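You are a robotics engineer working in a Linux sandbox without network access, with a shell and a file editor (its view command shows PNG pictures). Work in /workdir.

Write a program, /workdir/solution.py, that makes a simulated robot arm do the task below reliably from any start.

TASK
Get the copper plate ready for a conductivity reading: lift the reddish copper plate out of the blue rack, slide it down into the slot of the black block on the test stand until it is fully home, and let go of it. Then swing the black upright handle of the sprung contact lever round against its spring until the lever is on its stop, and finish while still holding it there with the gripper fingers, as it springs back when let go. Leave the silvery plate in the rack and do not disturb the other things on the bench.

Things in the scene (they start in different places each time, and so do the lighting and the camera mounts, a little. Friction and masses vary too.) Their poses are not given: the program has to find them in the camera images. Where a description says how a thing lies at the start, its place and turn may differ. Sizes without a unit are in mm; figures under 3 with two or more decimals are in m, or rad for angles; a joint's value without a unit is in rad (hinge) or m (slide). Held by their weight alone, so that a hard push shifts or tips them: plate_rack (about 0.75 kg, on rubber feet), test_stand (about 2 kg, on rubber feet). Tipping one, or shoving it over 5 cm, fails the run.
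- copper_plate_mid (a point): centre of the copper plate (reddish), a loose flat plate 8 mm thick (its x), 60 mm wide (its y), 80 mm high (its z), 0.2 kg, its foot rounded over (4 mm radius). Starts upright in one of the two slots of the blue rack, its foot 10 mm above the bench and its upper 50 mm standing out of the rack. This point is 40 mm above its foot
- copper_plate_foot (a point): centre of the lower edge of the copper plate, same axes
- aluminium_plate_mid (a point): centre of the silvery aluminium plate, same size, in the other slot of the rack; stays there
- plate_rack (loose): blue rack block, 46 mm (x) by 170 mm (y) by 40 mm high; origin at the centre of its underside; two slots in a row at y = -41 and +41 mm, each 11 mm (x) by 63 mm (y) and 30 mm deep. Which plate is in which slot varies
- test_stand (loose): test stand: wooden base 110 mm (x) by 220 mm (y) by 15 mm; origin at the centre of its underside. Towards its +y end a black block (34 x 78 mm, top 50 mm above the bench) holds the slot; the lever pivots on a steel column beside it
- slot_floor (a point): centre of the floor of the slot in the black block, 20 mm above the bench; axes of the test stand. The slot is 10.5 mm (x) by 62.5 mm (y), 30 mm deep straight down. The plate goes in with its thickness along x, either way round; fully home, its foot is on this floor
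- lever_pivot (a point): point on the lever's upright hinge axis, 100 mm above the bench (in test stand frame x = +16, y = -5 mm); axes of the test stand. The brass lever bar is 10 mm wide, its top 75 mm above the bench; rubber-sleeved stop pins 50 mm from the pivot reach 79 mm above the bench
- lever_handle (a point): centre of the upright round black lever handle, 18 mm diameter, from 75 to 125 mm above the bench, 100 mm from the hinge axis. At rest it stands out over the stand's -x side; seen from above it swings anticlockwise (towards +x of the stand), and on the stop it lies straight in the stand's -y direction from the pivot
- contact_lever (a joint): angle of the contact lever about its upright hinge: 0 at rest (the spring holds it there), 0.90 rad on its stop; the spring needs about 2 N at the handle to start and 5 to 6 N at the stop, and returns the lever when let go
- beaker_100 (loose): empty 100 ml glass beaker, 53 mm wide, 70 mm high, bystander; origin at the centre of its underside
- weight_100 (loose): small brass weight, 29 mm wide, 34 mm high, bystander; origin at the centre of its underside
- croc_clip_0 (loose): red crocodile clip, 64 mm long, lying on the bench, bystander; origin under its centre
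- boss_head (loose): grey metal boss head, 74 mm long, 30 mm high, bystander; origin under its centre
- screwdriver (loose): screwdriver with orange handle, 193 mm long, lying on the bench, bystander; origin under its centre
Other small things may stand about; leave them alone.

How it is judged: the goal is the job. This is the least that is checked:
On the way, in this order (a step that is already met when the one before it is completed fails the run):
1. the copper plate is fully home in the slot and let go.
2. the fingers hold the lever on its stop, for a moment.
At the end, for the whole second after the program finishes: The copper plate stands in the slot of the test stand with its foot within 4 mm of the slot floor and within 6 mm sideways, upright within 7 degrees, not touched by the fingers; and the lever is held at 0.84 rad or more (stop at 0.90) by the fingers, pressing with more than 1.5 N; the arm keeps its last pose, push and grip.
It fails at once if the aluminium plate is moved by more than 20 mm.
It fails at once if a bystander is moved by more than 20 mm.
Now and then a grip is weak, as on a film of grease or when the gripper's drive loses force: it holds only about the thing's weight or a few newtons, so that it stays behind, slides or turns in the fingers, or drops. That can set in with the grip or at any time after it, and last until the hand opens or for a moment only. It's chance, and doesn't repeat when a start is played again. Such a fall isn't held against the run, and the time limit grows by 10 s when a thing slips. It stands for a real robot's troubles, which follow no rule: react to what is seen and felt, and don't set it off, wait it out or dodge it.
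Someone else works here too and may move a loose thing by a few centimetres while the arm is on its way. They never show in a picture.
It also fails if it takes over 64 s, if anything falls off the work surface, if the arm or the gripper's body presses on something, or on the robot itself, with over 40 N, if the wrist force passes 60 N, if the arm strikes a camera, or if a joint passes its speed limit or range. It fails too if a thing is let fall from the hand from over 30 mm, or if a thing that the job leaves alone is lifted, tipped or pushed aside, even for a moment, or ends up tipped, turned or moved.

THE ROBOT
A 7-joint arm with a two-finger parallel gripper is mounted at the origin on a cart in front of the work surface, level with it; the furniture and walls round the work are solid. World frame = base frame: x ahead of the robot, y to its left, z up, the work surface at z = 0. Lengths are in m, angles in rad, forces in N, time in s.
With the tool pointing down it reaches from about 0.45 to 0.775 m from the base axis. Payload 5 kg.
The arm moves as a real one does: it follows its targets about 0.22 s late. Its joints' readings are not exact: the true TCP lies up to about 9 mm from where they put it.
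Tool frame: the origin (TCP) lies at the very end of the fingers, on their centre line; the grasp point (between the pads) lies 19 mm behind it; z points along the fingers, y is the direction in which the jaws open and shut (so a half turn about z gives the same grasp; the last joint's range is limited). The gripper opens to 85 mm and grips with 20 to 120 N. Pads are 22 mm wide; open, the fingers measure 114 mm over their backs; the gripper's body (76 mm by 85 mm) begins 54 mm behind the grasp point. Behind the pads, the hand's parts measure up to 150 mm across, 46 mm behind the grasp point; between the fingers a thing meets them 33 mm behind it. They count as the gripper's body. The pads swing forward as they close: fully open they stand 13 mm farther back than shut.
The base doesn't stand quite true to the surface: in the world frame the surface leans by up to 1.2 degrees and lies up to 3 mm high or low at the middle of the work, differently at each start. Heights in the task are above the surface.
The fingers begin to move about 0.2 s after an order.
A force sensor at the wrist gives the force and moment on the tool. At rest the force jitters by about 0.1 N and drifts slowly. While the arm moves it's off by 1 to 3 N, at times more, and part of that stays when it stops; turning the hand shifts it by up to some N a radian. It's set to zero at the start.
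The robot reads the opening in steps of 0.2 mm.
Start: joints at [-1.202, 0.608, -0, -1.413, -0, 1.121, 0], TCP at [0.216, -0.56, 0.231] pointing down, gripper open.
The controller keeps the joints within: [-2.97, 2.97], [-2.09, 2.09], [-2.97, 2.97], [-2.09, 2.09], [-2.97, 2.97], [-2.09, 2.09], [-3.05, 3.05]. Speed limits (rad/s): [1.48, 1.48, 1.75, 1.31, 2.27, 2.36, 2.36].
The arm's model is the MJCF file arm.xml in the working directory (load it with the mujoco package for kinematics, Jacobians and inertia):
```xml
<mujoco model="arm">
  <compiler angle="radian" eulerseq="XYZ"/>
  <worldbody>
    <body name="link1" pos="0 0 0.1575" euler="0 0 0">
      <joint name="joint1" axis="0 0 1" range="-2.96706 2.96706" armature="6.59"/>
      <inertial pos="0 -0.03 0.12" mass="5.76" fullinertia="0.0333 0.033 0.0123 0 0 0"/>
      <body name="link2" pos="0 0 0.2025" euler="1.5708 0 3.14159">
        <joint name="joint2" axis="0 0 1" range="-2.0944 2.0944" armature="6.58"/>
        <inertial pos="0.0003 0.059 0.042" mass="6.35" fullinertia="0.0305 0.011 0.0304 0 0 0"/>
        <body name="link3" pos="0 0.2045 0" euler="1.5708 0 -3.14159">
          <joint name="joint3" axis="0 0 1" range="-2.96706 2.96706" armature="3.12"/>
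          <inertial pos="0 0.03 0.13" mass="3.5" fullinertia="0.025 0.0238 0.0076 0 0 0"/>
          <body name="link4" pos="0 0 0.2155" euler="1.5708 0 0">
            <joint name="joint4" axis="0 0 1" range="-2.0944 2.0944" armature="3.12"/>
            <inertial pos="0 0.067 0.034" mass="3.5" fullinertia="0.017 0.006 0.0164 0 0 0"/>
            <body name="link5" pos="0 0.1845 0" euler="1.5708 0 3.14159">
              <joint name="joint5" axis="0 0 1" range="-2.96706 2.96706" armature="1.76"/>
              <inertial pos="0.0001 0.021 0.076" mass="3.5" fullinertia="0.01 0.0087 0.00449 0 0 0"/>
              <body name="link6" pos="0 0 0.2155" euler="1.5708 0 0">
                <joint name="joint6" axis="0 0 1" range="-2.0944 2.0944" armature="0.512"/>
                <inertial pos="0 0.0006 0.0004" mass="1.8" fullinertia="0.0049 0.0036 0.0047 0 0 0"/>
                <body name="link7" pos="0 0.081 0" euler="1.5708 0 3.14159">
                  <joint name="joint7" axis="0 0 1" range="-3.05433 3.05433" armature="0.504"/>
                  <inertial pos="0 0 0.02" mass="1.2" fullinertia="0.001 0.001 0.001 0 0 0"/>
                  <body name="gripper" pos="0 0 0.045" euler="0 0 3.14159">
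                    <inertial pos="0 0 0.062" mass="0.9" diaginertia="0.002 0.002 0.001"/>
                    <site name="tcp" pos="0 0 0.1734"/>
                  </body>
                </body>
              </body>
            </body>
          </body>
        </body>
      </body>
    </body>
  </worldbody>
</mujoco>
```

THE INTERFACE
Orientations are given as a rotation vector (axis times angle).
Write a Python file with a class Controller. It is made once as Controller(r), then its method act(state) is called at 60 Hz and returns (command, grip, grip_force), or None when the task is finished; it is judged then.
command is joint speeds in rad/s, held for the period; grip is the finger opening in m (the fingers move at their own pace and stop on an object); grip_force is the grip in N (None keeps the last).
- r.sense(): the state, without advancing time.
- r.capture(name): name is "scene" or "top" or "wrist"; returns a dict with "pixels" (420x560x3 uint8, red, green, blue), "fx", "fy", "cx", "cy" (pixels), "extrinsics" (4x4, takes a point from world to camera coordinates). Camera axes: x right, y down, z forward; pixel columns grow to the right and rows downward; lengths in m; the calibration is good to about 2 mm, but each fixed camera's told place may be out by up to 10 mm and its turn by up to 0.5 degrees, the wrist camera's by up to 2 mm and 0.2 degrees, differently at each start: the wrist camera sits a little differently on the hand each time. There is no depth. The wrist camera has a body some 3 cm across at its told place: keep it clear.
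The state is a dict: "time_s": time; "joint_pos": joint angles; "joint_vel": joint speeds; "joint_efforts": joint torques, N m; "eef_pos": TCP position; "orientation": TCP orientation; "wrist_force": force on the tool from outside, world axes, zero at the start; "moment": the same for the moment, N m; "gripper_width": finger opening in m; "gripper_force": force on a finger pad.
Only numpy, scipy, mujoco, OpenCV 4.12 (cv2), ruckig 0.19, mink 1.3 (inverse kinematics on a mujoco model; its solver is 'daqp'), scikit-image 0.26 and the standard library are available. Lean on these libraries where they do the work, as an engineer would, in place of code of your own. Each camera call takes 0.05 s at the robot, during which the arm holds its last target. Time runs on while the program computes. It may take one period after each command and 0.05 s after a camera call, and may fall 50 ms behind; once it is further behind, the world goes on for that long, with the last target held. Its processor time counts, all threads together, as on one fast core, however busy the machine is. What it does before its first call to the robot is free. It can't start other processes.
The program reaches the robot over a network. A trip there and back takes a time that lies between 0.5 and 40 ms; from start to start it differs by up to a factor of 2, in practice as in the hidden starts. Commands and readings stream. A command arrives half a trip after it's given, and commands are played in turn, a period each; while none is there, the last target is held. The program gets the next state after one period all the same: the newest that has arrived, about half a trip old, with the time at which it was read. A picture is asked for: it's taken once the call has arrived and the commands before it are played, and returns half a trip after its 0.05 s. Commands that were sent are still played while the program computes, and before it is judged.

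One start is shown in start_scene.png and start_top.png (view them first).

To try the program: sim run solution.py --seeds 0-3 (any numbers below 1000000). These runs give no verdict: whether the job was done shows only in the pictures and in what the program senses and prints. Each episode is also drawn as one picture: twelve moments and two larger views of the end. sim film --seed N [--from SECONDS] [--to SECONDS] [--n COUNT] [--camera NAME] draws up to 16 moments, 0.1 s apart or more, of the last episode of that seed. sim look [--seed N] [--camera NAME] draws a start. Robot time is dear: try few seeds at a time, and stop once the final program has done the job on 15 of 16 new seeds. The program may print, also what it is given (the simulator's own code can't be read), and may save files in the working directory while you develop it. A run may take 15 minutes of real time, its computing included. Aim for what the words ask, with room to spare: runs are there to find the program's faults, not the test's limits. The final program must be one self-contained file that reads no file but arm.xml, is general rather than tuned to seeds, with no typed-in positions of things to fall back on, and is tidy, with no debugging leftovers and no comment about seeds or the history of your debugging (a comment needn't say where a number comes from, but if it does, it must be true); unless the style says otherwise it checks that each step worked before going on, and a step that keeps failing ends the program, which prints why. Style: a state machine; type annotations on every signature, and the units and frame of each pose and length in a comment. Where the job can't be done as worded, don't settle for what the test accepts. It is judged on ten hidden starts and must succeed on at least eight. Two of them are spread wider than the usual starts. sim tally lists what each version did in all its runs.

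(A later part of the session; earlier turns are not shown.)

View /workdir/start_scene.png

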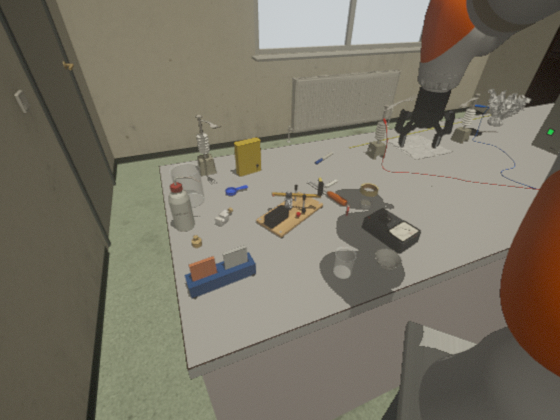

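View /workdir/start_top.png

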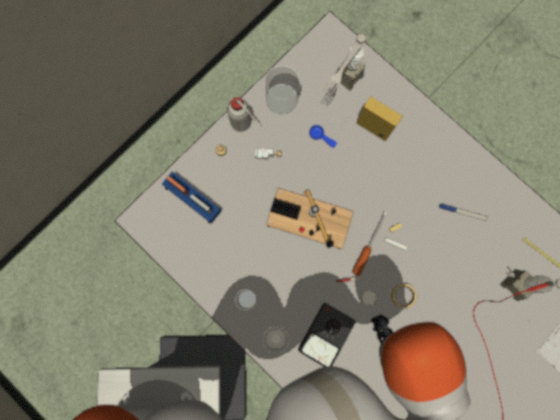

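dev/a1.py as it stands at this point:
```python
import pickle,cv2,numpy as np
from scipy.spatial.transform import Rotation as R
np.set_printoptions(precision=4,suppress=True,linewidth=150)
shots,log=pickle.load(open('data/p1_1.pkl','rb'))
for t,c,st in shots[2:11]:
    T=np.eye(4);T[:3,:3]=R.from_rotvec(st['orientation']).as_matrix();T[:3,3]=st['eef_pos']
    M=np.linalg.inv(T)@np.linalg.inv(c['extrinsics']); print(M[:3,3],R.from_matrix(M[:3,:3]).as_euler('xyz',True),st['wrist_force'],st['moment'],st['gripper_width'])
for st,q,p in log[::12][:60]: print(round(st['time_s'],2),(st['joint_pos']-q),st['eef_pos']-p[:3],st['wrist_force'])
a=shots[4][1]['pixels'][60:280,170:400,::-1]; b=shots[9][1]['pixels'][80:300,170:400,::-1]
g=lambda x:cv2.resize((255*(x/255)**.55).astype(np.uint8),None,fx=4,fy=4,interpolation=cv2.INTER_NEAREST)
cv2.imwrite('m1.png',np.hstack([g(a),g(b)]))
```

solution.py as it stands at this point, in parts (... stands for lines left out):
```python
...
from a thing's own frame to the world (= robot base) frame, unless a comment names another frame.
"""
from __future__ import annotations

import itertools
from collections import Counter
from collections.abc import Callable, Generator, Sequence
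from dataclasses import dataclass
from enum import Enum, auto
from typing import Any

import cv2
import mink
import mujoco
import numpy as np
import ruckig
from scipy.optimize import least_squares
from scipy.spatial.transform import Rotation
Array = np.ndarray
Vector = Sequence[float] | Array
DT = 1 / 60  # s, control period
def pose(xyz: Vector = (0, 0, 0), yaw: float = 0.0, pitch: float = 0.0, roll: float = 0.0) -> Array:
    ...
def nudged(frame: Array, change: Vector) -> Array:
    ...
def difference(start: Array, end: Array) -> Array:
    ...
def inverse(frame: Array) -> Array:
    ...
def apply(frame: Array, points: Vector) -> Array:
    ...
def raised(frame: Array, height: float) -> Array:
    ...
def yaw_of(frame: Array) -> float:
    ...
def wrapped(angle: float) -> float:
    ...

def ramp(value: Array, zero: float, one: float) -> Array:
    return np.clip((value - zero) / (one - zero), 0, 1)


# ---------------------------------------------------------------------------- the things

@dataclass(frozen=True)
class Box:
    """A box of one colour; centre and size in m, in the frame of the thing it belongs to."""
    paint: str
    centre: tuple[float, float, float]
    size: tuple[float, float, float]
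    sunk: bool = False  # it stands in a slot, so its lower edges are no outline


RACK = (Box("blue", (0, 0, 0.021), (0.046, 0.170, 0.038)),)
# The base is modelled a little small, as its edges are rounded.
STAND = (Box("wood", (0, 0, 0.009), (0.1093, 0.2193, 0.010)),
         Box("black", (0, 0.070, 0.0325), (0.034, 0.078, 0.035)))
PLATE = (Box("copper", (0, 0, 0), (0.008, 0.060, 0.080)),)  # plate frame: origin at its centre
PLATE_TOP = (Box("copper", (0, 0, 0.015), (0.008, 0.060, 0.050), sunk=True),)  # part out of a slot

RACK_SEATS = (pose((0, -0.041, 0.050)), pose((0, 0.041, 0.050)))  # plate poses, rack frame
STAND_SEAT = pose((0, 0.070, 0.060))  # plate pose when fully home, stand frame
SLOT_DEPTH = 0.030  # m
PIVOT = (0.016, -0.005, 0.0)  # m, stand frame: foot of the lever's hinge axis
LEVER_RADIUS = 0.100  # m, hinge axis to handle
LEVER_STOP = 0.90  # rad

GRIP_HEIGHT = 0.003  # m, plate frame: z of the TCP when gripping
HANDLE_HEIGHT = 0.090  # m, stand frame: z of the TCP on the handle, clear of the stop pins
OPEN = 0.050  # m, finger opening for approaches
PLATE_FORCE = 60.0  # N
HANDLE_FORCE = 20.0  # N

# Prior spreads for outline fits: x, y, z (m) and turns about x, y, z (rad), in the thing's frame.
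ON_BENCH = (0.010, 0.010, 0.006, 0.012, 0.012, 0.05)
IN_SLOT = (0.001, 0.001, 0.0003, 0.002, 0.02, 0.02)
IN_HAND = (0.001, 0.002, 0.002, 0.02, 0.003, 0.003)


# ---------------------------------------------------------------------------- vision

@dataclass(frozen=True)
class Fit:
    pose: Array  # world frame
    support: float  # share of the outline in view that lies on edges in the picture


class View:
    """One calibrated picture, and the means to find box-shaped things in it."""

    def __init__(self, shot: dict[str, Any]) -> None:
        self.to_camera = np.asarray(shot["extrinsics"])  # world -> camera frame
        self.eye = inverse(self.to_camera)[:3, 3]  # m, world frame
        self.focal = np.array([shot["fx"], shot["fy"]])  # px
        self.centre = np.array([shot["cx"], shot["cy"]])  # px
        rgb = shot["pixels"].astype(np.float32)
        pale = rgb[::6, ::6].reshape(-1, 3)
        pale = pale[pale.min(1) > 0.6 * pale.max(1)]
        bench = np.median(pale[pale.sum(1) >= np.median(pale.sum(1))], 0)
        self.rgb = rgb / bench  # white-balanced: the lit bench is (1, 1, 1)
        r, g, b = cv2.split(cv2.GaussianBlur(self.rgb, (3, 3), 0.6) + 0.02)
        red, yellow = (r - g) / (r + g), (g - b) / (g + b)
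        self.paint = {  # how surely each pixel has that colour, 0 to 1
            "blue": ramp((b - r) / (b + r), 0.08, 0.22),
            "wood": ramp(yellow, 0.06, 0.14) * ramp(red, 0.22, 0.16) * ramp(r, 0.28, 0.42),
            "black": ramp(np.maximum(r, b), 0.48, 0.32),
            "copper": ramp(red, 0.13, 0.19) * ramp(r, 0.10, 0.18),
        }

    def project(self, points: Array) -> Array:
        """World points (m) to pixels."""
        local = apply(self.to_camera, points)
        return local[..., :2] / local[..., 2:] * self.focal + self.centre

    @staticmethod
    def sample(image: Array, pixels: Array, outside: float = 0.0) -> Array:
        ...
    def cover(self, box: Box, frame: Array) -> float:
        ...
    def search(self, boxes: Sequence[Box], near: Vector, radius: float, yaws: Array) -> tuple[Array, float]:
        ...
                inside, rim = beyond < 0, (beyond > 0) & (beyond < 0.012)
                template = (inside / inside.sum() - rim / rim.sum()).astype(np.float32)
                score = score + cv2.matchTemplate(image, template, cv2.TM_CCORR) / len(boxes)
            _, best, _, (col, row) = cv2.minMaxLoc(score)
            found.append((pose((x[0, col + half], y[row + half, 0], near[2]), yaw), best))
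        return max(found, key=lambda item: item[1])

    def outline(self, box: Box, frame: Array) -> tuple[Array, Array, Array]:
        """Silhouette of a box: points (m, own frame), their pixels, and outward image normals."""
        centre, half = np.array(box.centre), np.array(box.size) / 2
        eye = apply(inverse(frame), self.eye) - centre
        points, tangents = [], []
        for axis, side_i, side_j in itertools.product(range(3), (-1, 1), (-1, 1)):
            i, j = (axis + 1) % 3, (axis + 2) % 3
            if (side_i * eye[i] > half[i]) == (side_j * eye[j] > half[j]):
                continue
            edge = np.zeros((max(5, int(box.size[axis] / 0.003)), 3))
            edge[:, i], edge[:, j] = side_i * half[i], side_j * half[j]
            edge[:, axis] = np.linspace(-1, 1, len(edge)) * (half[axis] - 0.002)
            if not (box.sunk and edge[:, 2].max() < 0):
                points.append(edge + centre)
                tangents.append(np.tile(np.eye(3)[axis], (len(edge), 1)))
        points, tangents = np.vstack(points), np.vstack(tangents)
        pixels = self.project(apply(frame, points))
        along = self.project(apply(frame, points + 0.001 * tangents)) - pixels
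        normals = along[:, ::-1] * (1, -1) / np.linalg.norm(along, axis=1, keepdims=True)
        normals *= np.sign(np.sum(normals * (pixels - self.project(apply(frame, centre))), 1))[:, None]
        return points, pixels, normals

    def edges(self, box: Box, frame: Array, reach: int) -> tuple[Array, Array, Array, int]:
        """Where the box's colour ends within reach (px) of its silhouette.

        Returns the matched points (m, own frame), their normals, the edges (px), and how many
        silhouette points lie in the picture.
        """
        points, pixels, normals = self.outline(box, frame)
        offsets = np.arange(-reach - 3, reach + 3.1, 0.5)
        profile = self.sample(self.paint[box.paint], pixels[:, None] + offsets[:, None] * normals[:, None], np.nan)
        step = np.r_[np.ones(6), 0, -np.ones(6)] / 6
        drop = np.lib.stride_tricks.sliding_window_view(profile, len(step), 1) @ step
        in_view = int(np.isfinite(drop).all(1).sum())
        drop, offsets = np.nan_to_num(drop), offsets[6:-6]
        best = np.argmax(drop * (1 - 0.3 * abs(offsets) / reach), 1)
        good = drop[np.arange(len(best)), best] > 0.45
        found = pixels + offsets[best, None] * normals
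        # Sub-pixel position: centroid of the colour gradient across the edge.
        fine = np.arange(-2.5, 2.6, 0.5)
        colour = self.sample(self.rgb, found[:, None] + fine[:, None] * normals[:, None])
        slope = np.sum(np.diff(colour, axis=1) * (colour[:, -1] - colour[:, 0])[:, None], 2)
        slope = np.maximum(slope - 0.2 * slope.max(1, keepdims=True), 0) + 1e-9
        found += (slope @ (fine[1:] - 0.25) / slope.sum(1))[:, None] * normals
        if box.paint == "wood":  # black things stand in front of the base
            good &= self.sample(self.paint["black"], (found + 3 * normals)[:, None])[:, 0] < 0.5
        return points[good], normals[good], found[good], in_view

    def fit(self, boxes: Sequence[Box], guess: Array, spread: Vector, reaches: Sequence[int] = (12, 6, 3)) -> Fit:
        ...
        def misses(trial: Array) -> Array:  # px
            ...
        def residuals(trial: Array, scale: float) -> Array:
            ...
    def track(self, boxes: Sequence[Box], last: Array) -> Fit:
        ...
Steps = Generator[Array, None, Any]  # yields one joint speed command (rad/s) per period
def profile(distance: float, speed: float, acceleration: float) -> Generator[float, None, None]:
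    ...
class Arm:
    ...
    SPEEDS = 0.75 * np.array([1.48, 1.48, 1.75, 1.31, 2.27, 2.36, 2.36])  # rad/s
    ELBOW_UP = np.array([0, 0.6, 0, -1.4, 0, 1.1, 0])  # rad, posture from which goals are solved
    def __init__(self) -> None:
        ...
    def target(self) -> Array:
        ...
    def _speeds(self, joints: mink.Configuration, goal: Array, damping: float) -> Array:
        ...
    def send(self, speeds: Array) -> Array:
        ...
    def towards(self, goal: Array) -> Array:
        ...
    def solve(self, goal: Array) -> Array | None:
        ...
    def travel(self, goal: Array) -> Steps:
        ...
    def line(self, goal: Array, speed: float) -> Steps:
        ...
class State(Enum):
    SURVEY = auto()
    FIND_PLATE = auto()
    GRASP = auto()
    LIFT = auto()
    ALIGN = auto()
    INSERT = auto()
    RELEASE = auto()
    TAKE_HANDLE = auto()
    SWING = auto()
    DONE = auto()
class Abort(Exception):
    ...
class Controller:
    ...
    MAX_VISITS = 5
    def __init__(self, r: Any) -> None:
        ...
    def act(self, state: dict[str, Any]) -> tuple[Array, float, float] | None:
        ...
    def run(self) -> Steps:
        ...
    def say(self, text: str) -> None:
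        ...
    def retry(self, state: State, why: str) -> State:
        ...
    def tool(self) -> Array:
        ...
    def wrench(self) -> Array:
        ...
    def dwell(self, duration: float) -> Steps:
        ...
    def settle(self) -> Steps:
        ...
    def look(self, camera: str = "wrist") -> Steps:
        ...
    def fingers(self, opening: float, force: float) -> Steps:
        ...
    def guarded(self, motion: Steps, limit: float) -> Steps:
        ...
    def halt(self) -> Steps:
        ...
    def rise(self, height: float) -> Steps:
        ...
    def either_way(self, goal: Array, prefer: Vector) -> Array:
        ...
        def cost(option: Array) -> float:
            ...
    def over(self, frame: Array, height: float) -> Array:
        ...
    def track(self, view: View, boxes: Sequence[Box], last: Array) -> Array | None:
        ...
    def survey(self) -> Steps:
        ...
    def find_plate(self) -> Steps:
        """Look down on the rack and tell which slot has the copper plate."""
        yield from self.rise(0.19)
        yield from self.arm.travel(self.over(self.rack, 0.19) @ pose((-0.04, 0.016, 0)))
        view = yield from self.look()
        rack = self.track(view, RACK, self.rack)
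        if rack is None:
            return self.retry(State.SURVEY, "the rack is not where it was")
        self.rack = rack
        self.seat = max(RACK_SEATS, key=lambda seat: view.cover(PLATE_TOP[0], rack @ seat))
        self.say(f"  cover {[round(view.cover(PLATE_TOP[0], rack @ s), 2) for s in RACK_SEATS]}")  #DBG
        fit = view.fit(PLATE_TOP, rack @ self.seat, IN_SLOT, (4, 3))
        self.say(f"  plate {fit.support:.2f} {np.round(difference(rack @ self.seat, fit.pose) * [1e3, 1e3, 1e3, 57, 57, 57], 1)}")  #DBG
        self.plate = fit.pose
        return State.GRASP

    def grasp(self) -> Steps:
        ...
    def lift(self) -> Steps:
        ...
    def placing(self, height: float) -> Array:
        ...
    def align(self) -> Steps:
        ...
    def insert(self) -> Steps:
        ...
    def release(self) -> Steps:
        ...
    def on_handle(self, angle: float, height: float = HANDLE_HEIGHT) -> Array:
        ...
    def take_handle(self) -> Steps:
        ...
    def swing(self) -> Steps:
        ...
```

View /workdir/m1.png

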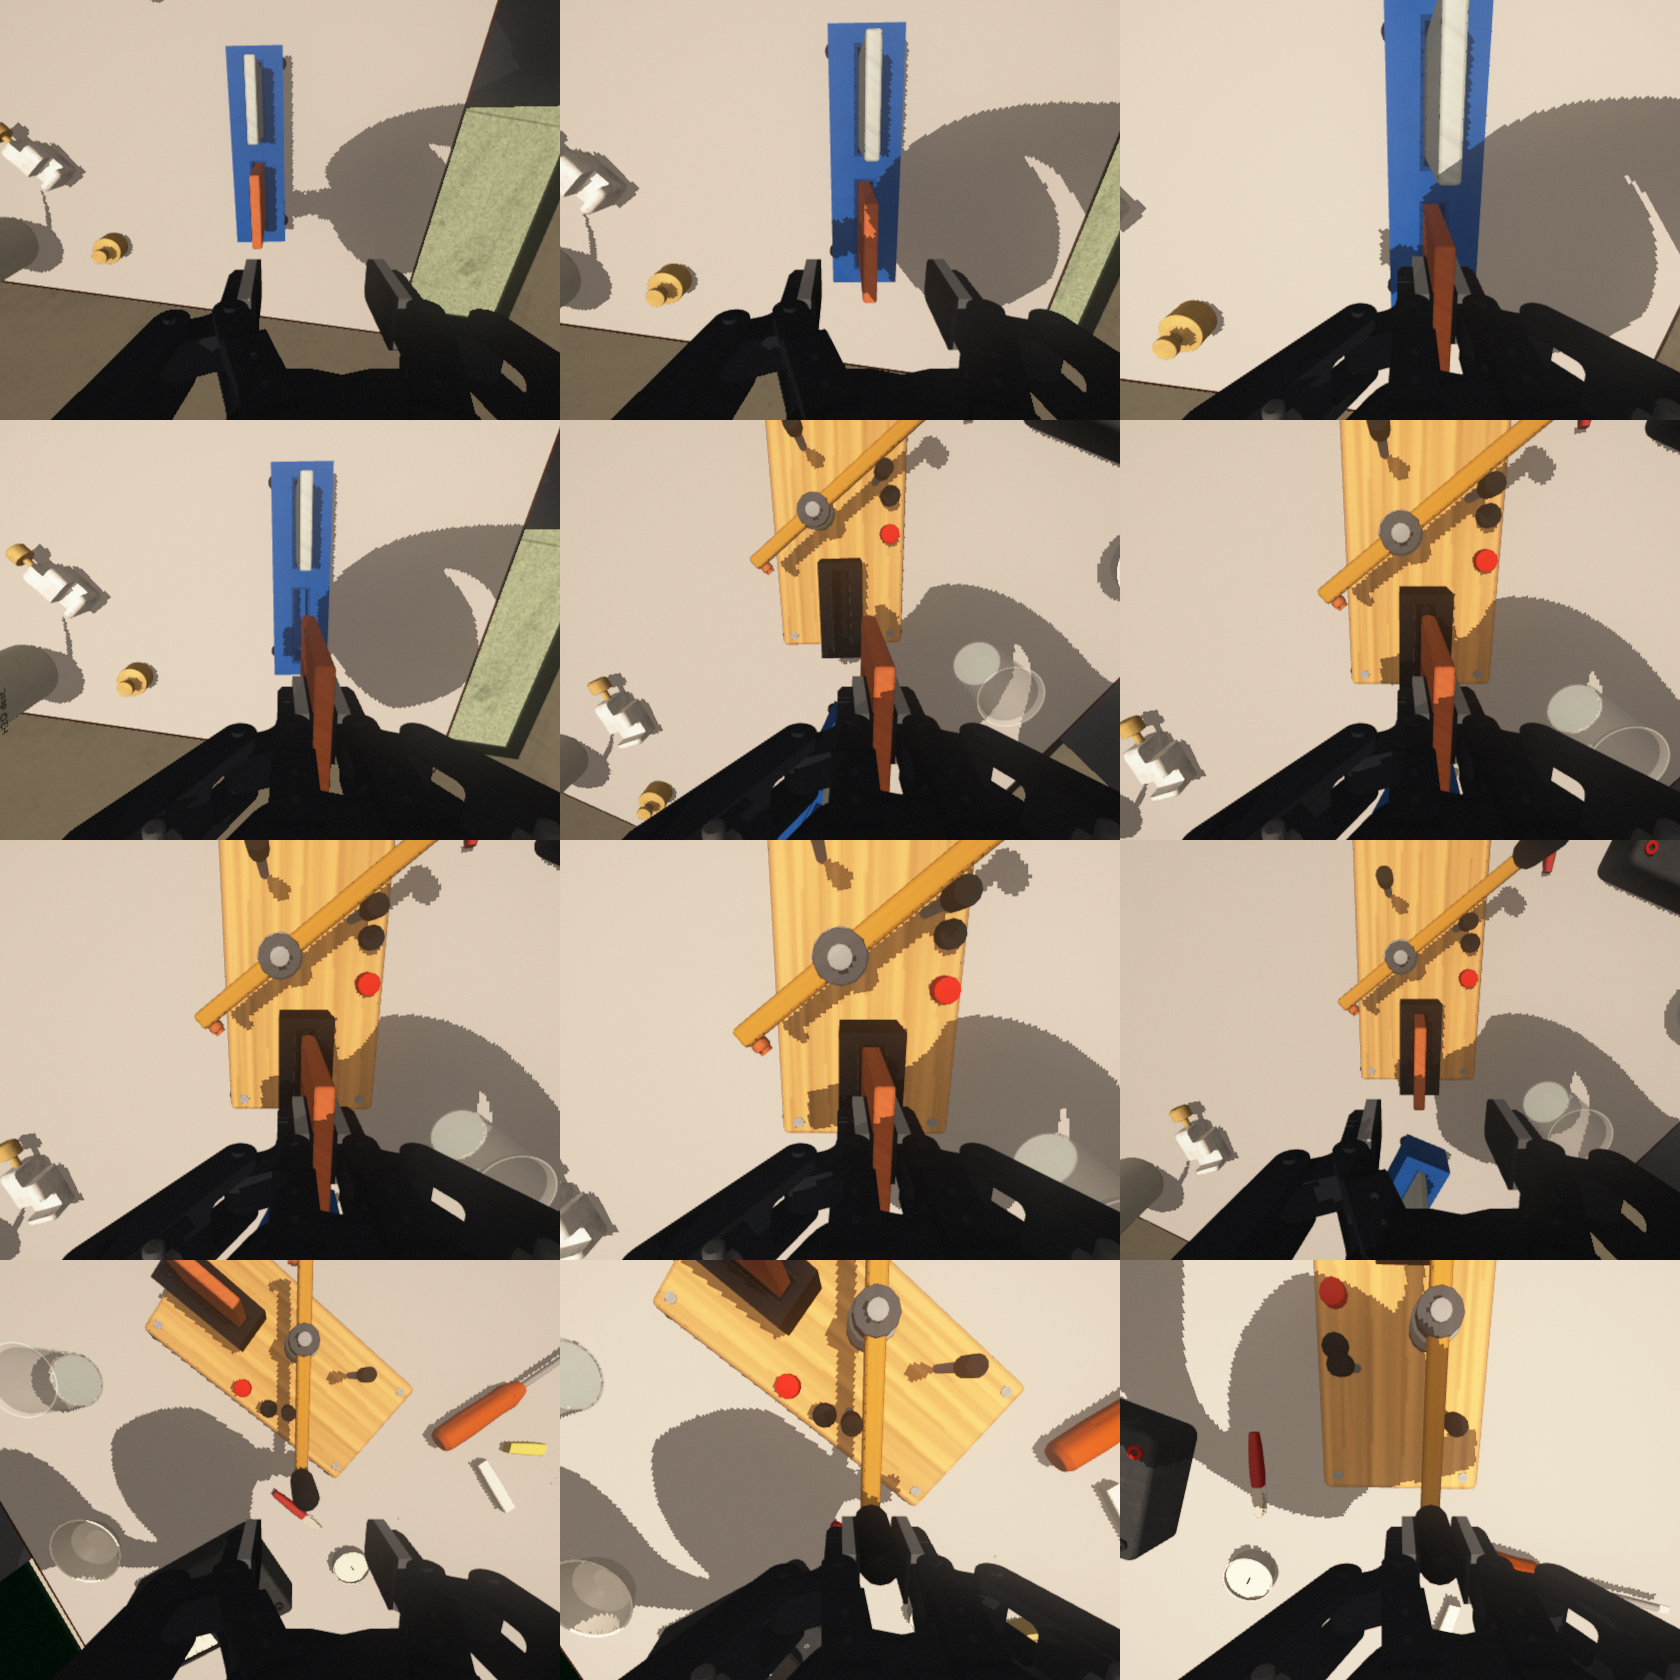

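```bash
cd /workdir; cat > dev/a5.py <<'E'
import pickle,sys,numpy as np
sys.path.insert(0,'.'); from solution import *
shots,log,txt=pickle.load(open('data/r_1263_206292.pkl','rb'))
I=[]
held=shots[4][3]['held']
for k in (3,4,6):
    t,c,st,d=shots[k]; v=View(c); tool=nudged(pose(st['eef_pos']),np.r_[0,0,0,st['orientation']])
    im=cv2.resize((255*(c['pixels'][180:380,280:360,::-1]/255)**.6).astype(np.uint8),None,fx=7,fy=7,interpolation=cv2.INTER_CUBIC)
    _,px,_=v.outline(PLATE[0],tool@held)
    for p in px: cv2.circle(im,tuple(np.round((p-[280,180]+.5)*7-.5).astype(int).tolist()),2,(0,255,0),-1)
    I.append(im)
cv2.imwrite('m1.png',np.hstack(I)); print(held)
E
python dev/a5.py
```

View /workdir/m1.png

```text
[[ 1.95530285e-06  9.99999998e-01  6.93440345e-05 -8.27512071e-06]
 [ 9.99999965e-01 -1.97364362e-06  2.64490335e-04 -9.48599318e-05]
 [ 2.64490471e-04  6.93435149e-05 -9.99999963e-01  3.03616800e-03]
 [ 0.00000000e+00  0.00000000e+00  0.00000000e+00  1.00000000e+00]]
```

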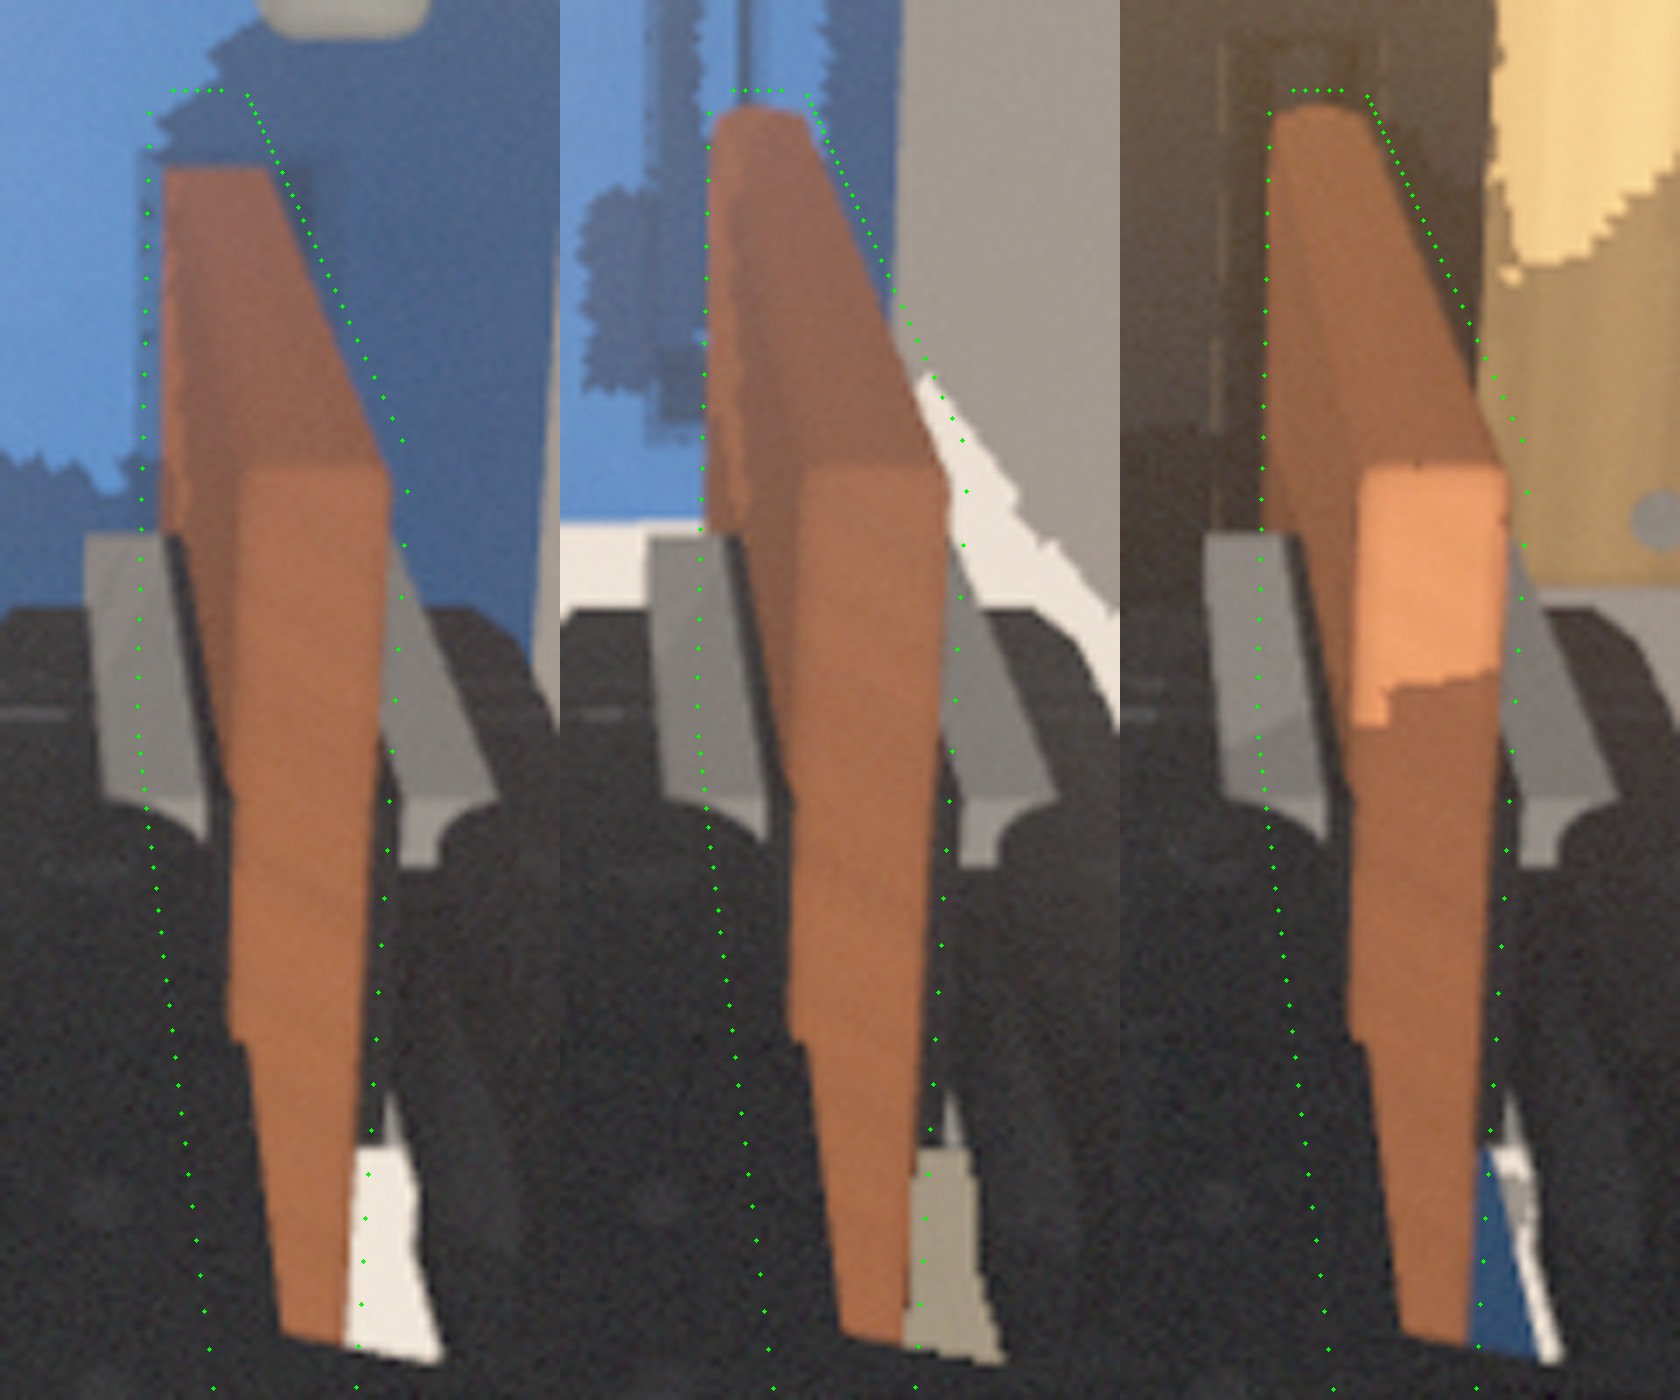

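```bash
cd /workdir; python - <<'E'
s=open('solution.py').read()
def between(a,b,new):
    global s
    i=s.index(a); j=s.index(b,i) if b else len(s); s=s[:i]+new+s[j:]
between('@dataclass(frozen=True)\nclass Box','RACK_SEATS','''@dataclass(frozen=True)
class Box:
    """A box of one colour; centre and size in m, in the frame of the thing it belongs to."""
    paint: str
    centre: tuple[float, float, float]
    size: tuple[float, float, float]
    foot: str = "square"  # or "round", or "sunk" in a slot, where the lower edges are no outline

    @cached_property
    def corners(self) -> Array:
        """Points (m) whose convex hull is the shape."""
        half = np.array(self.size) / 2
        corners = np.array(list(itertools.product((-1, 1), repeat=3))) * half
        if self.foot == "round":
            ball = half[0] * np.array([(np.cos(a) * np.cos(b), np.sin(a) * np.cos(b), -np.sin(b))
                                       for a in np.radians(range(0, 360, 20)) for b in np.radians(range(0, 91, 15))])
            ends = [ball + (0, side * (half[1] - half[0]), half[0] - half[2]) for side in (-1, 1)]
            corners = np.vstack([corners[corners[:, 2] > 0], *ends])
        return corners + self.centre


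# The base and the plate are modelled a little small, as their edges are rounded off.
RACK = (Box("blue", (0, 0, 0.021), (0.046, 0.170, 0.038)),)
STAND = (Box("wood", (0, 0, 0.009), (0.1093, 0.2193, 0.010)),
         Box("black", (0, 0.070, 0.0325), (0.034, 0.078, 0.035)))
PLATE = (Box("copper", (0, 0, 0), (0.0077, 0.0597, 0.0797), "round"),)  # plate frame: origin at its centre
PLATE_TOP = (Box("copper", (0, 0, 0.015), (0.0077, 0.0597, 0.0497), "sunk"),)  # the part out of a slot

''')
s=s.replace("from enum import Enum, auto\n","from enum import Enum, auto\nfrom functools import cached_property\n")
between('    def outline(','    def edges(','''    def outline(self, box: Box, frame: Array) -> tuple[Array, Array, Array]:
        """Silhouette of a box: points (m, own frame), their pixels, and outward image normals."""
        corners = self.project(apply(frame, box.corners))
        hull = cv2.convexHull(corners.astype(np.float32), returnPoints=False).ravel()
        points, normals = [], []
        for a, b in zip(hull, np.roll(hull, -1)):
            if box.foot == "sunk" and max(box.corners[[a, b], 2]) < box.centre[2]:
                continue
            along = corners[b] - corners[a]
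            length = np.linalg.norm(along) + 1e-9
            count = int(np.clip(length / 4, 1, 60))
            points.append(np.linspace(box.corners[a], box.corners[b], 2 * count + 1)[1::2])
            normals.append(np.tile((along[1] / length, -along[0] / length), (count, 1)))
        points, normals = np.vstack(points), np.vstack(normals)
        shown = ~self.behind_finger(apply(frame, points))
        return points[shown], self.project(apply(frame, points[shown])), normals[shown]

    def behind_finger(self, points: Array) -> Array:
        """Which points (m, world) of a held plate the finger on the camera's side hides."""
        if self.hand is None:
            return np.zeros(len(points), bool)
        eye, points = apply(inverse(self.hand), self.eye), apply(inverse(self.hand), points)  # tool frame
        crossing = eye + (points - eye) * (PAD_HALF_WIDTH - eye[0]) / (points[:, :1] - eye[0])
        return (points[:, 0] < PAD_HALF_WIDTH) & (crossing[:, 2] < 0.003) & (crossing[:, 1] < -0.002)

''')
s=s.replace('''    def __init__(self, shot: dict[str, Any]) -> None:
''','''    def __init__(self, shot: dict[str, Any], hand: Array | None = None) -> None:
        self.hand = hand  # TCP pose, if the fingers are shut on the plate
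''')
s=s.replace('OPEN = 0.050','PAD_HALF_WIDTH = 0.011  # m\nOPEN = 0.050')
open('solution.py','w').write(s)
E
cat > dev/a6.py <<'E'
import pickle,sys,numpy as np,time
sys.path.insert(0,'.'); from solution import *
np.set_printoptions(precision=2,suppress=True,linewidth=170)
shots,log,txt=pickle.load(open('data/r_1263_206292.pkl','rb'))
held0=shots[4][3]['held']; U=np.array([1e3]*3+[57.3]*3)
def V(k):
    t,c,st,d=shots[k]; tool=nudged(pose(st['eef_pos']),np.r_[0,0,0,st['orientation']]); return View(c,tool),tool
for th in (.008,.0077,.0074):
  P=(Box("copper",(0,0,0),(th,.052+th,.072+th),"round"),); PT=(Box("copper",(0,0,0.015),(th,.052+th,.042+th),"sunk"),)
  v,tool=V(3); f=v.fit(PT,tool@held0,(.001,1e-5,1e-5,1e-4,.005,.005),(8,4,3)); held=inverse(tool)@f.pose; print(th,'cal',f.support,difference(held0,held)*U)
  for k in (4,5,6,7):
    v,tool=V(k); t=time.time()
    f=v.fit(P,tool@held,(5e-5,.005,.01,.1,5e-4,5e-4),(8,4,3)); print(round(f.support,2),difference(tool@held,f.pose)*U,end=' ')
    f=v.fit(P,tool@held0,(1e-3,.005,.01,.1,3e-3,3e-3),(8,4,3)); print(round(f.support,2),difference(tool@held0,f.pose)*U,time.time()-t)
print('basin')
v,tool=V(5)
for d in ((0,0,.005,0),(0,0,.012,0),(0,0,.025,0),(0,.005,0,0),(0,-.01,0,0),(0,0,0,.15),(0,0,0,-.15),(0,0,0,.3),(0,.005,.015,-.2)):
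    f=v.fit(PLATE,nudged(tool@held,np.r_[d,0,0]),(5e-5,.005,.01,.1,5e-4,5e-4),(20,10,5,3)); print(d,round(f.support,2),difference(tool@held,f.pose)*U)
for k in (1,2):
    v=View(shots[k][1]); f=v.track(RACK,shots[2][3]['rack']); print(f.support,f.pose[:3,3]*1e3)
E
python dev/a6.py
```

```text
0.008 cal 0.8484848484848485 [-0.99 -0.    0.    0.    0.09  0.04]
0.53 [ 0.01 -0.18  0.45  0.36 -0.   -0.  ] 0.91 [ 0.28 -1.98 -6.    1.45 -0.06 -0.02] 0.020872831344604492
0.54 [ 0.01  0.06  0.01  0.37 -0.   -0.  ] 0.86 [ 0.2  -1.68 -5.93  2.24 -0.06  0.03] 0.027186870574951172
0.56 [ 0.01 -0.01  0.07 -0.19 -0.   -0.  ] 0.84 [ 0.2  -1.98 -5.92  1.16 -0.07  0.02] 0.02048802375793457
0.51 [ 0.01  0.2   0.08 -0.74 -0.   -0.  ] 0.88 [ 0.24 -2.18 -6.14  1.3  -0.07  0.03] 0.021859169006347656
0.0077 cal 0.8787878787878788 [-0.8  -0.    0.    0.    0.08  0.03]
0.59 [ 0.01 -0.11  0.45  0.46 -0.01 -0.  ] 0.84 [ 0.01 -1.2  -3.69  1.25 -0.04 -0.01] 0.023841381072998047
0.63 [ 0.01  0.02  0.05  0.23 -0.   -0.  ] 0.82 [-0.07 -1.01 -3.56  1.24 -0.04  0.02] 0.021930217742919922
0.6 [ 0.01  0.08  0.08 -0.09 -0.01 -0.  ] 0.81 [-0.05 -1.09 -3.69  0.86 -0.04  0.02] 0.018720388412475586
0.58 [ 0.01  0.23  0.06 -0.41 -0.01 -0.  ] 0.86 [-0.01 -1.18 -3.96  0.7  -0.05  0.02] 0.021247386932373047
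0.0074 cal 0.875 [-0.61 -0.    0.    0.    0.07  0.03]
0.82 [ 0.01  0.03  0.4   0.5  -0.01 -0.  ] 0.83 [-0.25 -0.39 -1.46  1.01 -0.01 -0.03] 0.02112126350402832
0.8 [ 0.01  0.2   0.02  0.46 -0.   -0.  ] 0.79 [-0.34 -0.14 -1.3   0.86 -0.01  0.02] 0.02078533172607422
0.8 [ 0.01  0.23  0.03 -0.03 -0.01 -0.  ] 0.81 [-0.29 -0.27 -1.54  0.59 -0.02  0.01] 0.020025014877319336
0.79 [ 0.01  0.35 -0.02 -0.23 -0.   -0.  ] 0.84 [-0.26 -0.17 -1.78 -0.08 -0.02  0.01] 0.021601438522338867
basin
(0, 0, 0.005, 0) 0.75 [ 0.01 -0.14 -0.9   0.76 -0.01 -0.  ]
(0, 0, 0.012, 0) 0.75 [ 0.01 -0.14 -0.87  0.75 -0.01 -0.  ]
(0, 0, 0.025, 0) 0.75 [ 0.01 -0.15 -0.82  0.7  -0.01 -0.  ]
(0, 0.005, 0, 0) 0.75 [ 0.01 -0.26 -0.89  0.31 -0.01 -0.  ]
(0, -0.01, 0, 0) 0.79 [ 0.01 -0.35 -0.95  0.62 -0.01 -0.  ]
(0, 0, 0, 0.15) 0.8 [ 0.01 -0.12 -0.94  1.08 -0.01 -0.  ]
(0, 0, 0, -0.15) 0.8 [ 0.01 -0.28 -0.89  0.09 -0.   -0.  ]
(0, 0, 0, 0.3) 0.74 [ 0.01  0.08 -1.02  1.76 -0.01 -0.  ]
(0, 0.005, 0.015, -0.2) 0.79 [ 0.01 -0.14 -0.84 -0.15 -0.01 -0.  ]
0.975609756097561 [ 549.92 -146.12    5.12]
0.8181818181818182 [ 549.45 -145.6     5.18]
```

```bash
cd /workdir; python - <<'E'
s=open('solution.py').read()
s=s.replace('''    foot: str = "square"''','''    bevel: float = 0.0  # m
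    foot: str = "square"''')
s=s.replace('''        corners = np.array(list(itertools.product((-1, 1), repeat=3))) * half
''','''        signs = np.array(list(itertools.product((-1, 1), repeat=3)))
        corners = np.unique(np.vstack([signs * (half - self.bevel * (1 - axis)) for axis in np.eye(3)]), axis=0)
''')
open('solution.py','w').write(s)
s=open('dev/a6.py').read()
s=s.replace("for th in (.008,.0077,.0074):","th=.008\nfor bv in (.0004,.0006,.0008,.001):").replace(',"round"',',bv,"round"').replace(',"sunk"',',bv,"sunk"').replace("print(th,","print(bv,")
s=s[:s.index("print('basin')")]+'''
shots,log=pickle.load(open('data/p1_1.pkl','rb'))
S=pose((.476,-.403,.005),np.radians(-10.4))
for z0,bv in ((.003,.001),(.003,.0015),(.003,.002),(.001,.0015)):
  print(z0,bv)
  bx=[Box('wood',(0,0,(z0+.015)/2),(.11,.22,.015-z0),bv),Box('black',(0,.070,.0325),(.034,.078,.035))]
  for tag,c,st in shots[2:8]:
    v=View(c); f=v.fit(bx,S,ON_BENCH); T=f.pose
    o=[apply(inverse(T)@v.fit([b],T,[.01,.01,.006,.0001,.0001,.05],(6,3)).pose,b.centre)*1e3-np.array(b.centre)*1e3 for b in bx]
    print(apply(T,(0,.07,.05))*1e3,Rotation.from_matrix(T[:3,:3]).as_euler('xyz',True),round(f.support,2),*o)
'''
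open('dev/a6.py','w').write(s)
E
python dev/a6.py
```

```text
0.0004 cal 0.875 [-0.88 -0.    0.    0.    0.05  0.03]
0.54 [ 0.01 -0.14  0.45  0.2  -0.   -0.  ] 0.93 [ 0.24 -1.71 -5.38  1.21 -0.06 -0.02] 0.020313024520874023
0.58 [ 0.01  0.03  0.09  0.19 -0.   -0.  ] 0.89 [ 0.15 -1.71 -5.23  1.23 -0.06  0.03] 0.024445772171020508
0.58 [ 0.01 -0.    0.08 -0.23 -0.01 -0.  ] 0.81 [ 0.18 -1.73 -5.33  0.97 -0.06  0.02] 0.01933574676513672
0.55 [ 0.01  0.18 -0.03 -0.6  -0.   -0.  ] 0.88 [ 0.22 -1.9  -5.62  1.   -0.07  0.02] 0.01879286766052246
0.0006 cal 0.9090909090909091 [-0.84 -0.    0.    0.    0.04  0.02]
0.57 [ 0.01 -0.1   0.46  0.16 -0.01 -0.  ] 0.91 [ 0.23 -1.58 -5.11  1.12 -0.05 -0.02] 0.020781755447387695
0.59 [ 0.01  0.02  0.08  0.09 -0.   -0.  ] 0.89 [ 0.14 -1.62 -4.95  1.05 -0.05  0.02] 0.026682615280151367
0.58 [ 0.01  0.09  0.07 -0.33 -0.01 -0.  ] 0.82 [ 0.16 -1.62 -5.1   0.88 -0.06  0.02] 0.01972794532775879
0.58 [ 0.01  0.19 -0.04 -0.64 -0.   -0.  ] 0.88 [ 0.21 -1.83 -5.41  0.99 -0.07  0.02] 0.019279003143310547
0.0008 cal 0.9393939393939394 [-0.79 -0.    0.    0.    0.03  0.01]
0.59 [ 0.01 -0.07  0.44  0.1  -0.01 -0.  ] 0.91 [ 0.21 -1.45 -4.8   1.03 -0.05 -0.03] 0.022298812866210938
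0.62 [ 0.01  0.    0.07 -0.06 -0.   -0.  ] 0.89 [ 0.13 -1.59 -4.69  0.84 -0.05  0.01] 0.02992868423461914
0.6 [ 0.01  0.1   0.04 -0.38 -0.01 -0.  ] 0.86 [ 0.16 -1.51 -4.87  0.72 -0.06  0.01] 0.021759986877441406
0.63 [ 0.01  0.23 -0.07 -0.75 -0.01 -0.  ] 0.89 [ 0.2  -1.71 -5.18  0.88 -0.06  0.02] 0.022539854049682617
0.001 cal 0.9696969696969697 [-0.73 -0.    0.    0.    0.01 -0.  ]
0.6 [ 0.01 -0.03  0.45  0.03 -0.01 -0.  ] 0.91 [ 0.2  -1.34 -4.55  0.98 -0.05 -0.03] 0.02261185646057129
0.66 [ 0.01 -0.01  0.05 -0.15 -0.01 -0.  ] 0.89 [ 0.11 -1.44 -4.38  0.72 -0.04  0.01] 0.02898550033569336
0.61 [ 0.01  0.13  0.06 -0.42 -0.01 -0.  ] 0.87 [ 0.15 -1.44 -4.64  0.5  -0.05  0.01] 0.020353317260742188
0.65 [ 0.01  0.24 -0.09 -0.73 -0.01 -0.  ] 0.89 [ 0.18 -1.58 -4.9   0.77 -0.06  0.02] 0.02150750160217285
0.003 0.001
[ 489.67 -333.77   55.06] [ -0.76   0.22 -10.44] 0.85 [-0.03 -0.79  0.16] [0.03 0.09 1.27]
[ 489.9  -333.16   54.54] [ -0.82   0.13 -10.42] 0.83 [ 0.   -0.25 -0.14] [ 0.04 -0.07  2.03]
[ 489.94 -332.75   54.11] [ -0.87   0.17 -10.36] 0.81 [ 0.   -0.37 -0.11] [ 0.05 -0.03  2.1 ]
[ 489.26 -333.91   54.64] [ -0.82   0.23 -10.46] 0.89 [-0.   -0.13 -0.51] [-0.    0.35  0.6 ]
[ 487.35 -333.14   54.04] [ -0.85  -0.31 -10.32] 0.85 [ 0.   -0.17 -0.32] [0.12 0.04 0.9 ]
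[ 487.8  -334.81   54.77] [ -0.8    0.86 -10.49] 0.81 [-0.03 -0.09 -0.16] [-0.01  0.07  0.75]
0.003 0.0015
[ 489.66 -333.82   55.49] [ -0.77   0.21 -10.44] 0.85 [-0.01 -0.66  0.04] [0.03 0.14 0.88]
[ 489.91 -333.15   55.01] [ -0.85   0.15 -10.41] 0.86 [-0.   -0.23 -0.11] [ 0.03 -0.06  1.52]
[ 489.95 -332.71   54.57] [ -0.91   0.17 -10.37] 0.82 [ 0.01 -0.33 -0.11] [ 0.04 -0.06  1.68]
[ 489.27 -333.92   55.09] [ -0.82   0.24 -10.46] 0.89 [ 0.   -0.13 -0.53] [-0.01  0.36  0.18]
[ 487.48 -333.18   54.48] [ -0.85  -0.19 -10.34] 0.86 [ 0.02 -0.14 -0.23] [0.05 0.05 0.57]
[ 487.76 -334.77   55.13] [ -0.85   0.79 -10.48] 0.83 [-0.04 -0.08 -0.12] [0.01 0.05 0.44]
0.003 0.002
[ 489.65 -333.88   55.94] [ -0.77   0.2  -10.44] 0.86 [-0.01 -0.59  0.1 ] [0.03 0.19 0.48]
[ 489.91 -333.17   55.5 ] [ -0.84   0.15 -10.41] 0.88 [-0.   -0.2  -0.09] [ 0.03 -0.05  1.1 ]
[ 489.98 -332.68   55.06] [ -0.94   0.18 -10.38] 0.87 [ 0.   -0.31 -0.11] [ 0.03 -0.06  1.15]
[ 489.27 -333.96   55.42] [ -0.81   0.27 -10.46] 0.9 [-0.   -0.1  -0.36] [-0.01  0.39 -0.13]
[ 487.63 -333.26   54.99] [ -0.82  -0.05 -10.35] 0.87 [ 0.02 -0.11 -0.18] [-0.03  0.07  0.23]
[ 487.72 -334.74   55.4 ] [ -0.92   0.72 -10.48] 0.83 [-0.03 -0.06 -0.06] [0.03 0.04 0.24]
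0.001 0.0015
[ 489.66 -333.82   55.49] [ -0.77   0.21 -10.44] 0.85 [-0.01 -0.66  0.04] [0.03 0.14 0.88]
[ 489.91 -333.15   55.01] [ -0.85   0.15 -10.41] 0.86 [-0.   -0.23 -0.11] [ 0.03 -0.06  1.52]
[ 489.95 -332.71   54.57] [ -0.91   0.17 -10.37] 0.82 [ 0.01 -0.33 -0.11] [ 0.04 -0.06  1.68]
[ 489.27 -333.92   55.09] [ -0.82   0.24 -10.46] 0.89 [ 0.   -0.13 -0.53] [-0.01  0.36  0.18]
[ 487.44 -333.17   54.38] [ -0.87  -0.19 -10.35] 0.85 [ 0.   -0.13 -0.24] [0.08 0.06 0.67]
[ 487.76 -334.77   55.13] [ -0.85   0.79 -10.48] 0.83 [-0.04 -0.08 -0.12] [0.01 0.05 0.44]
```

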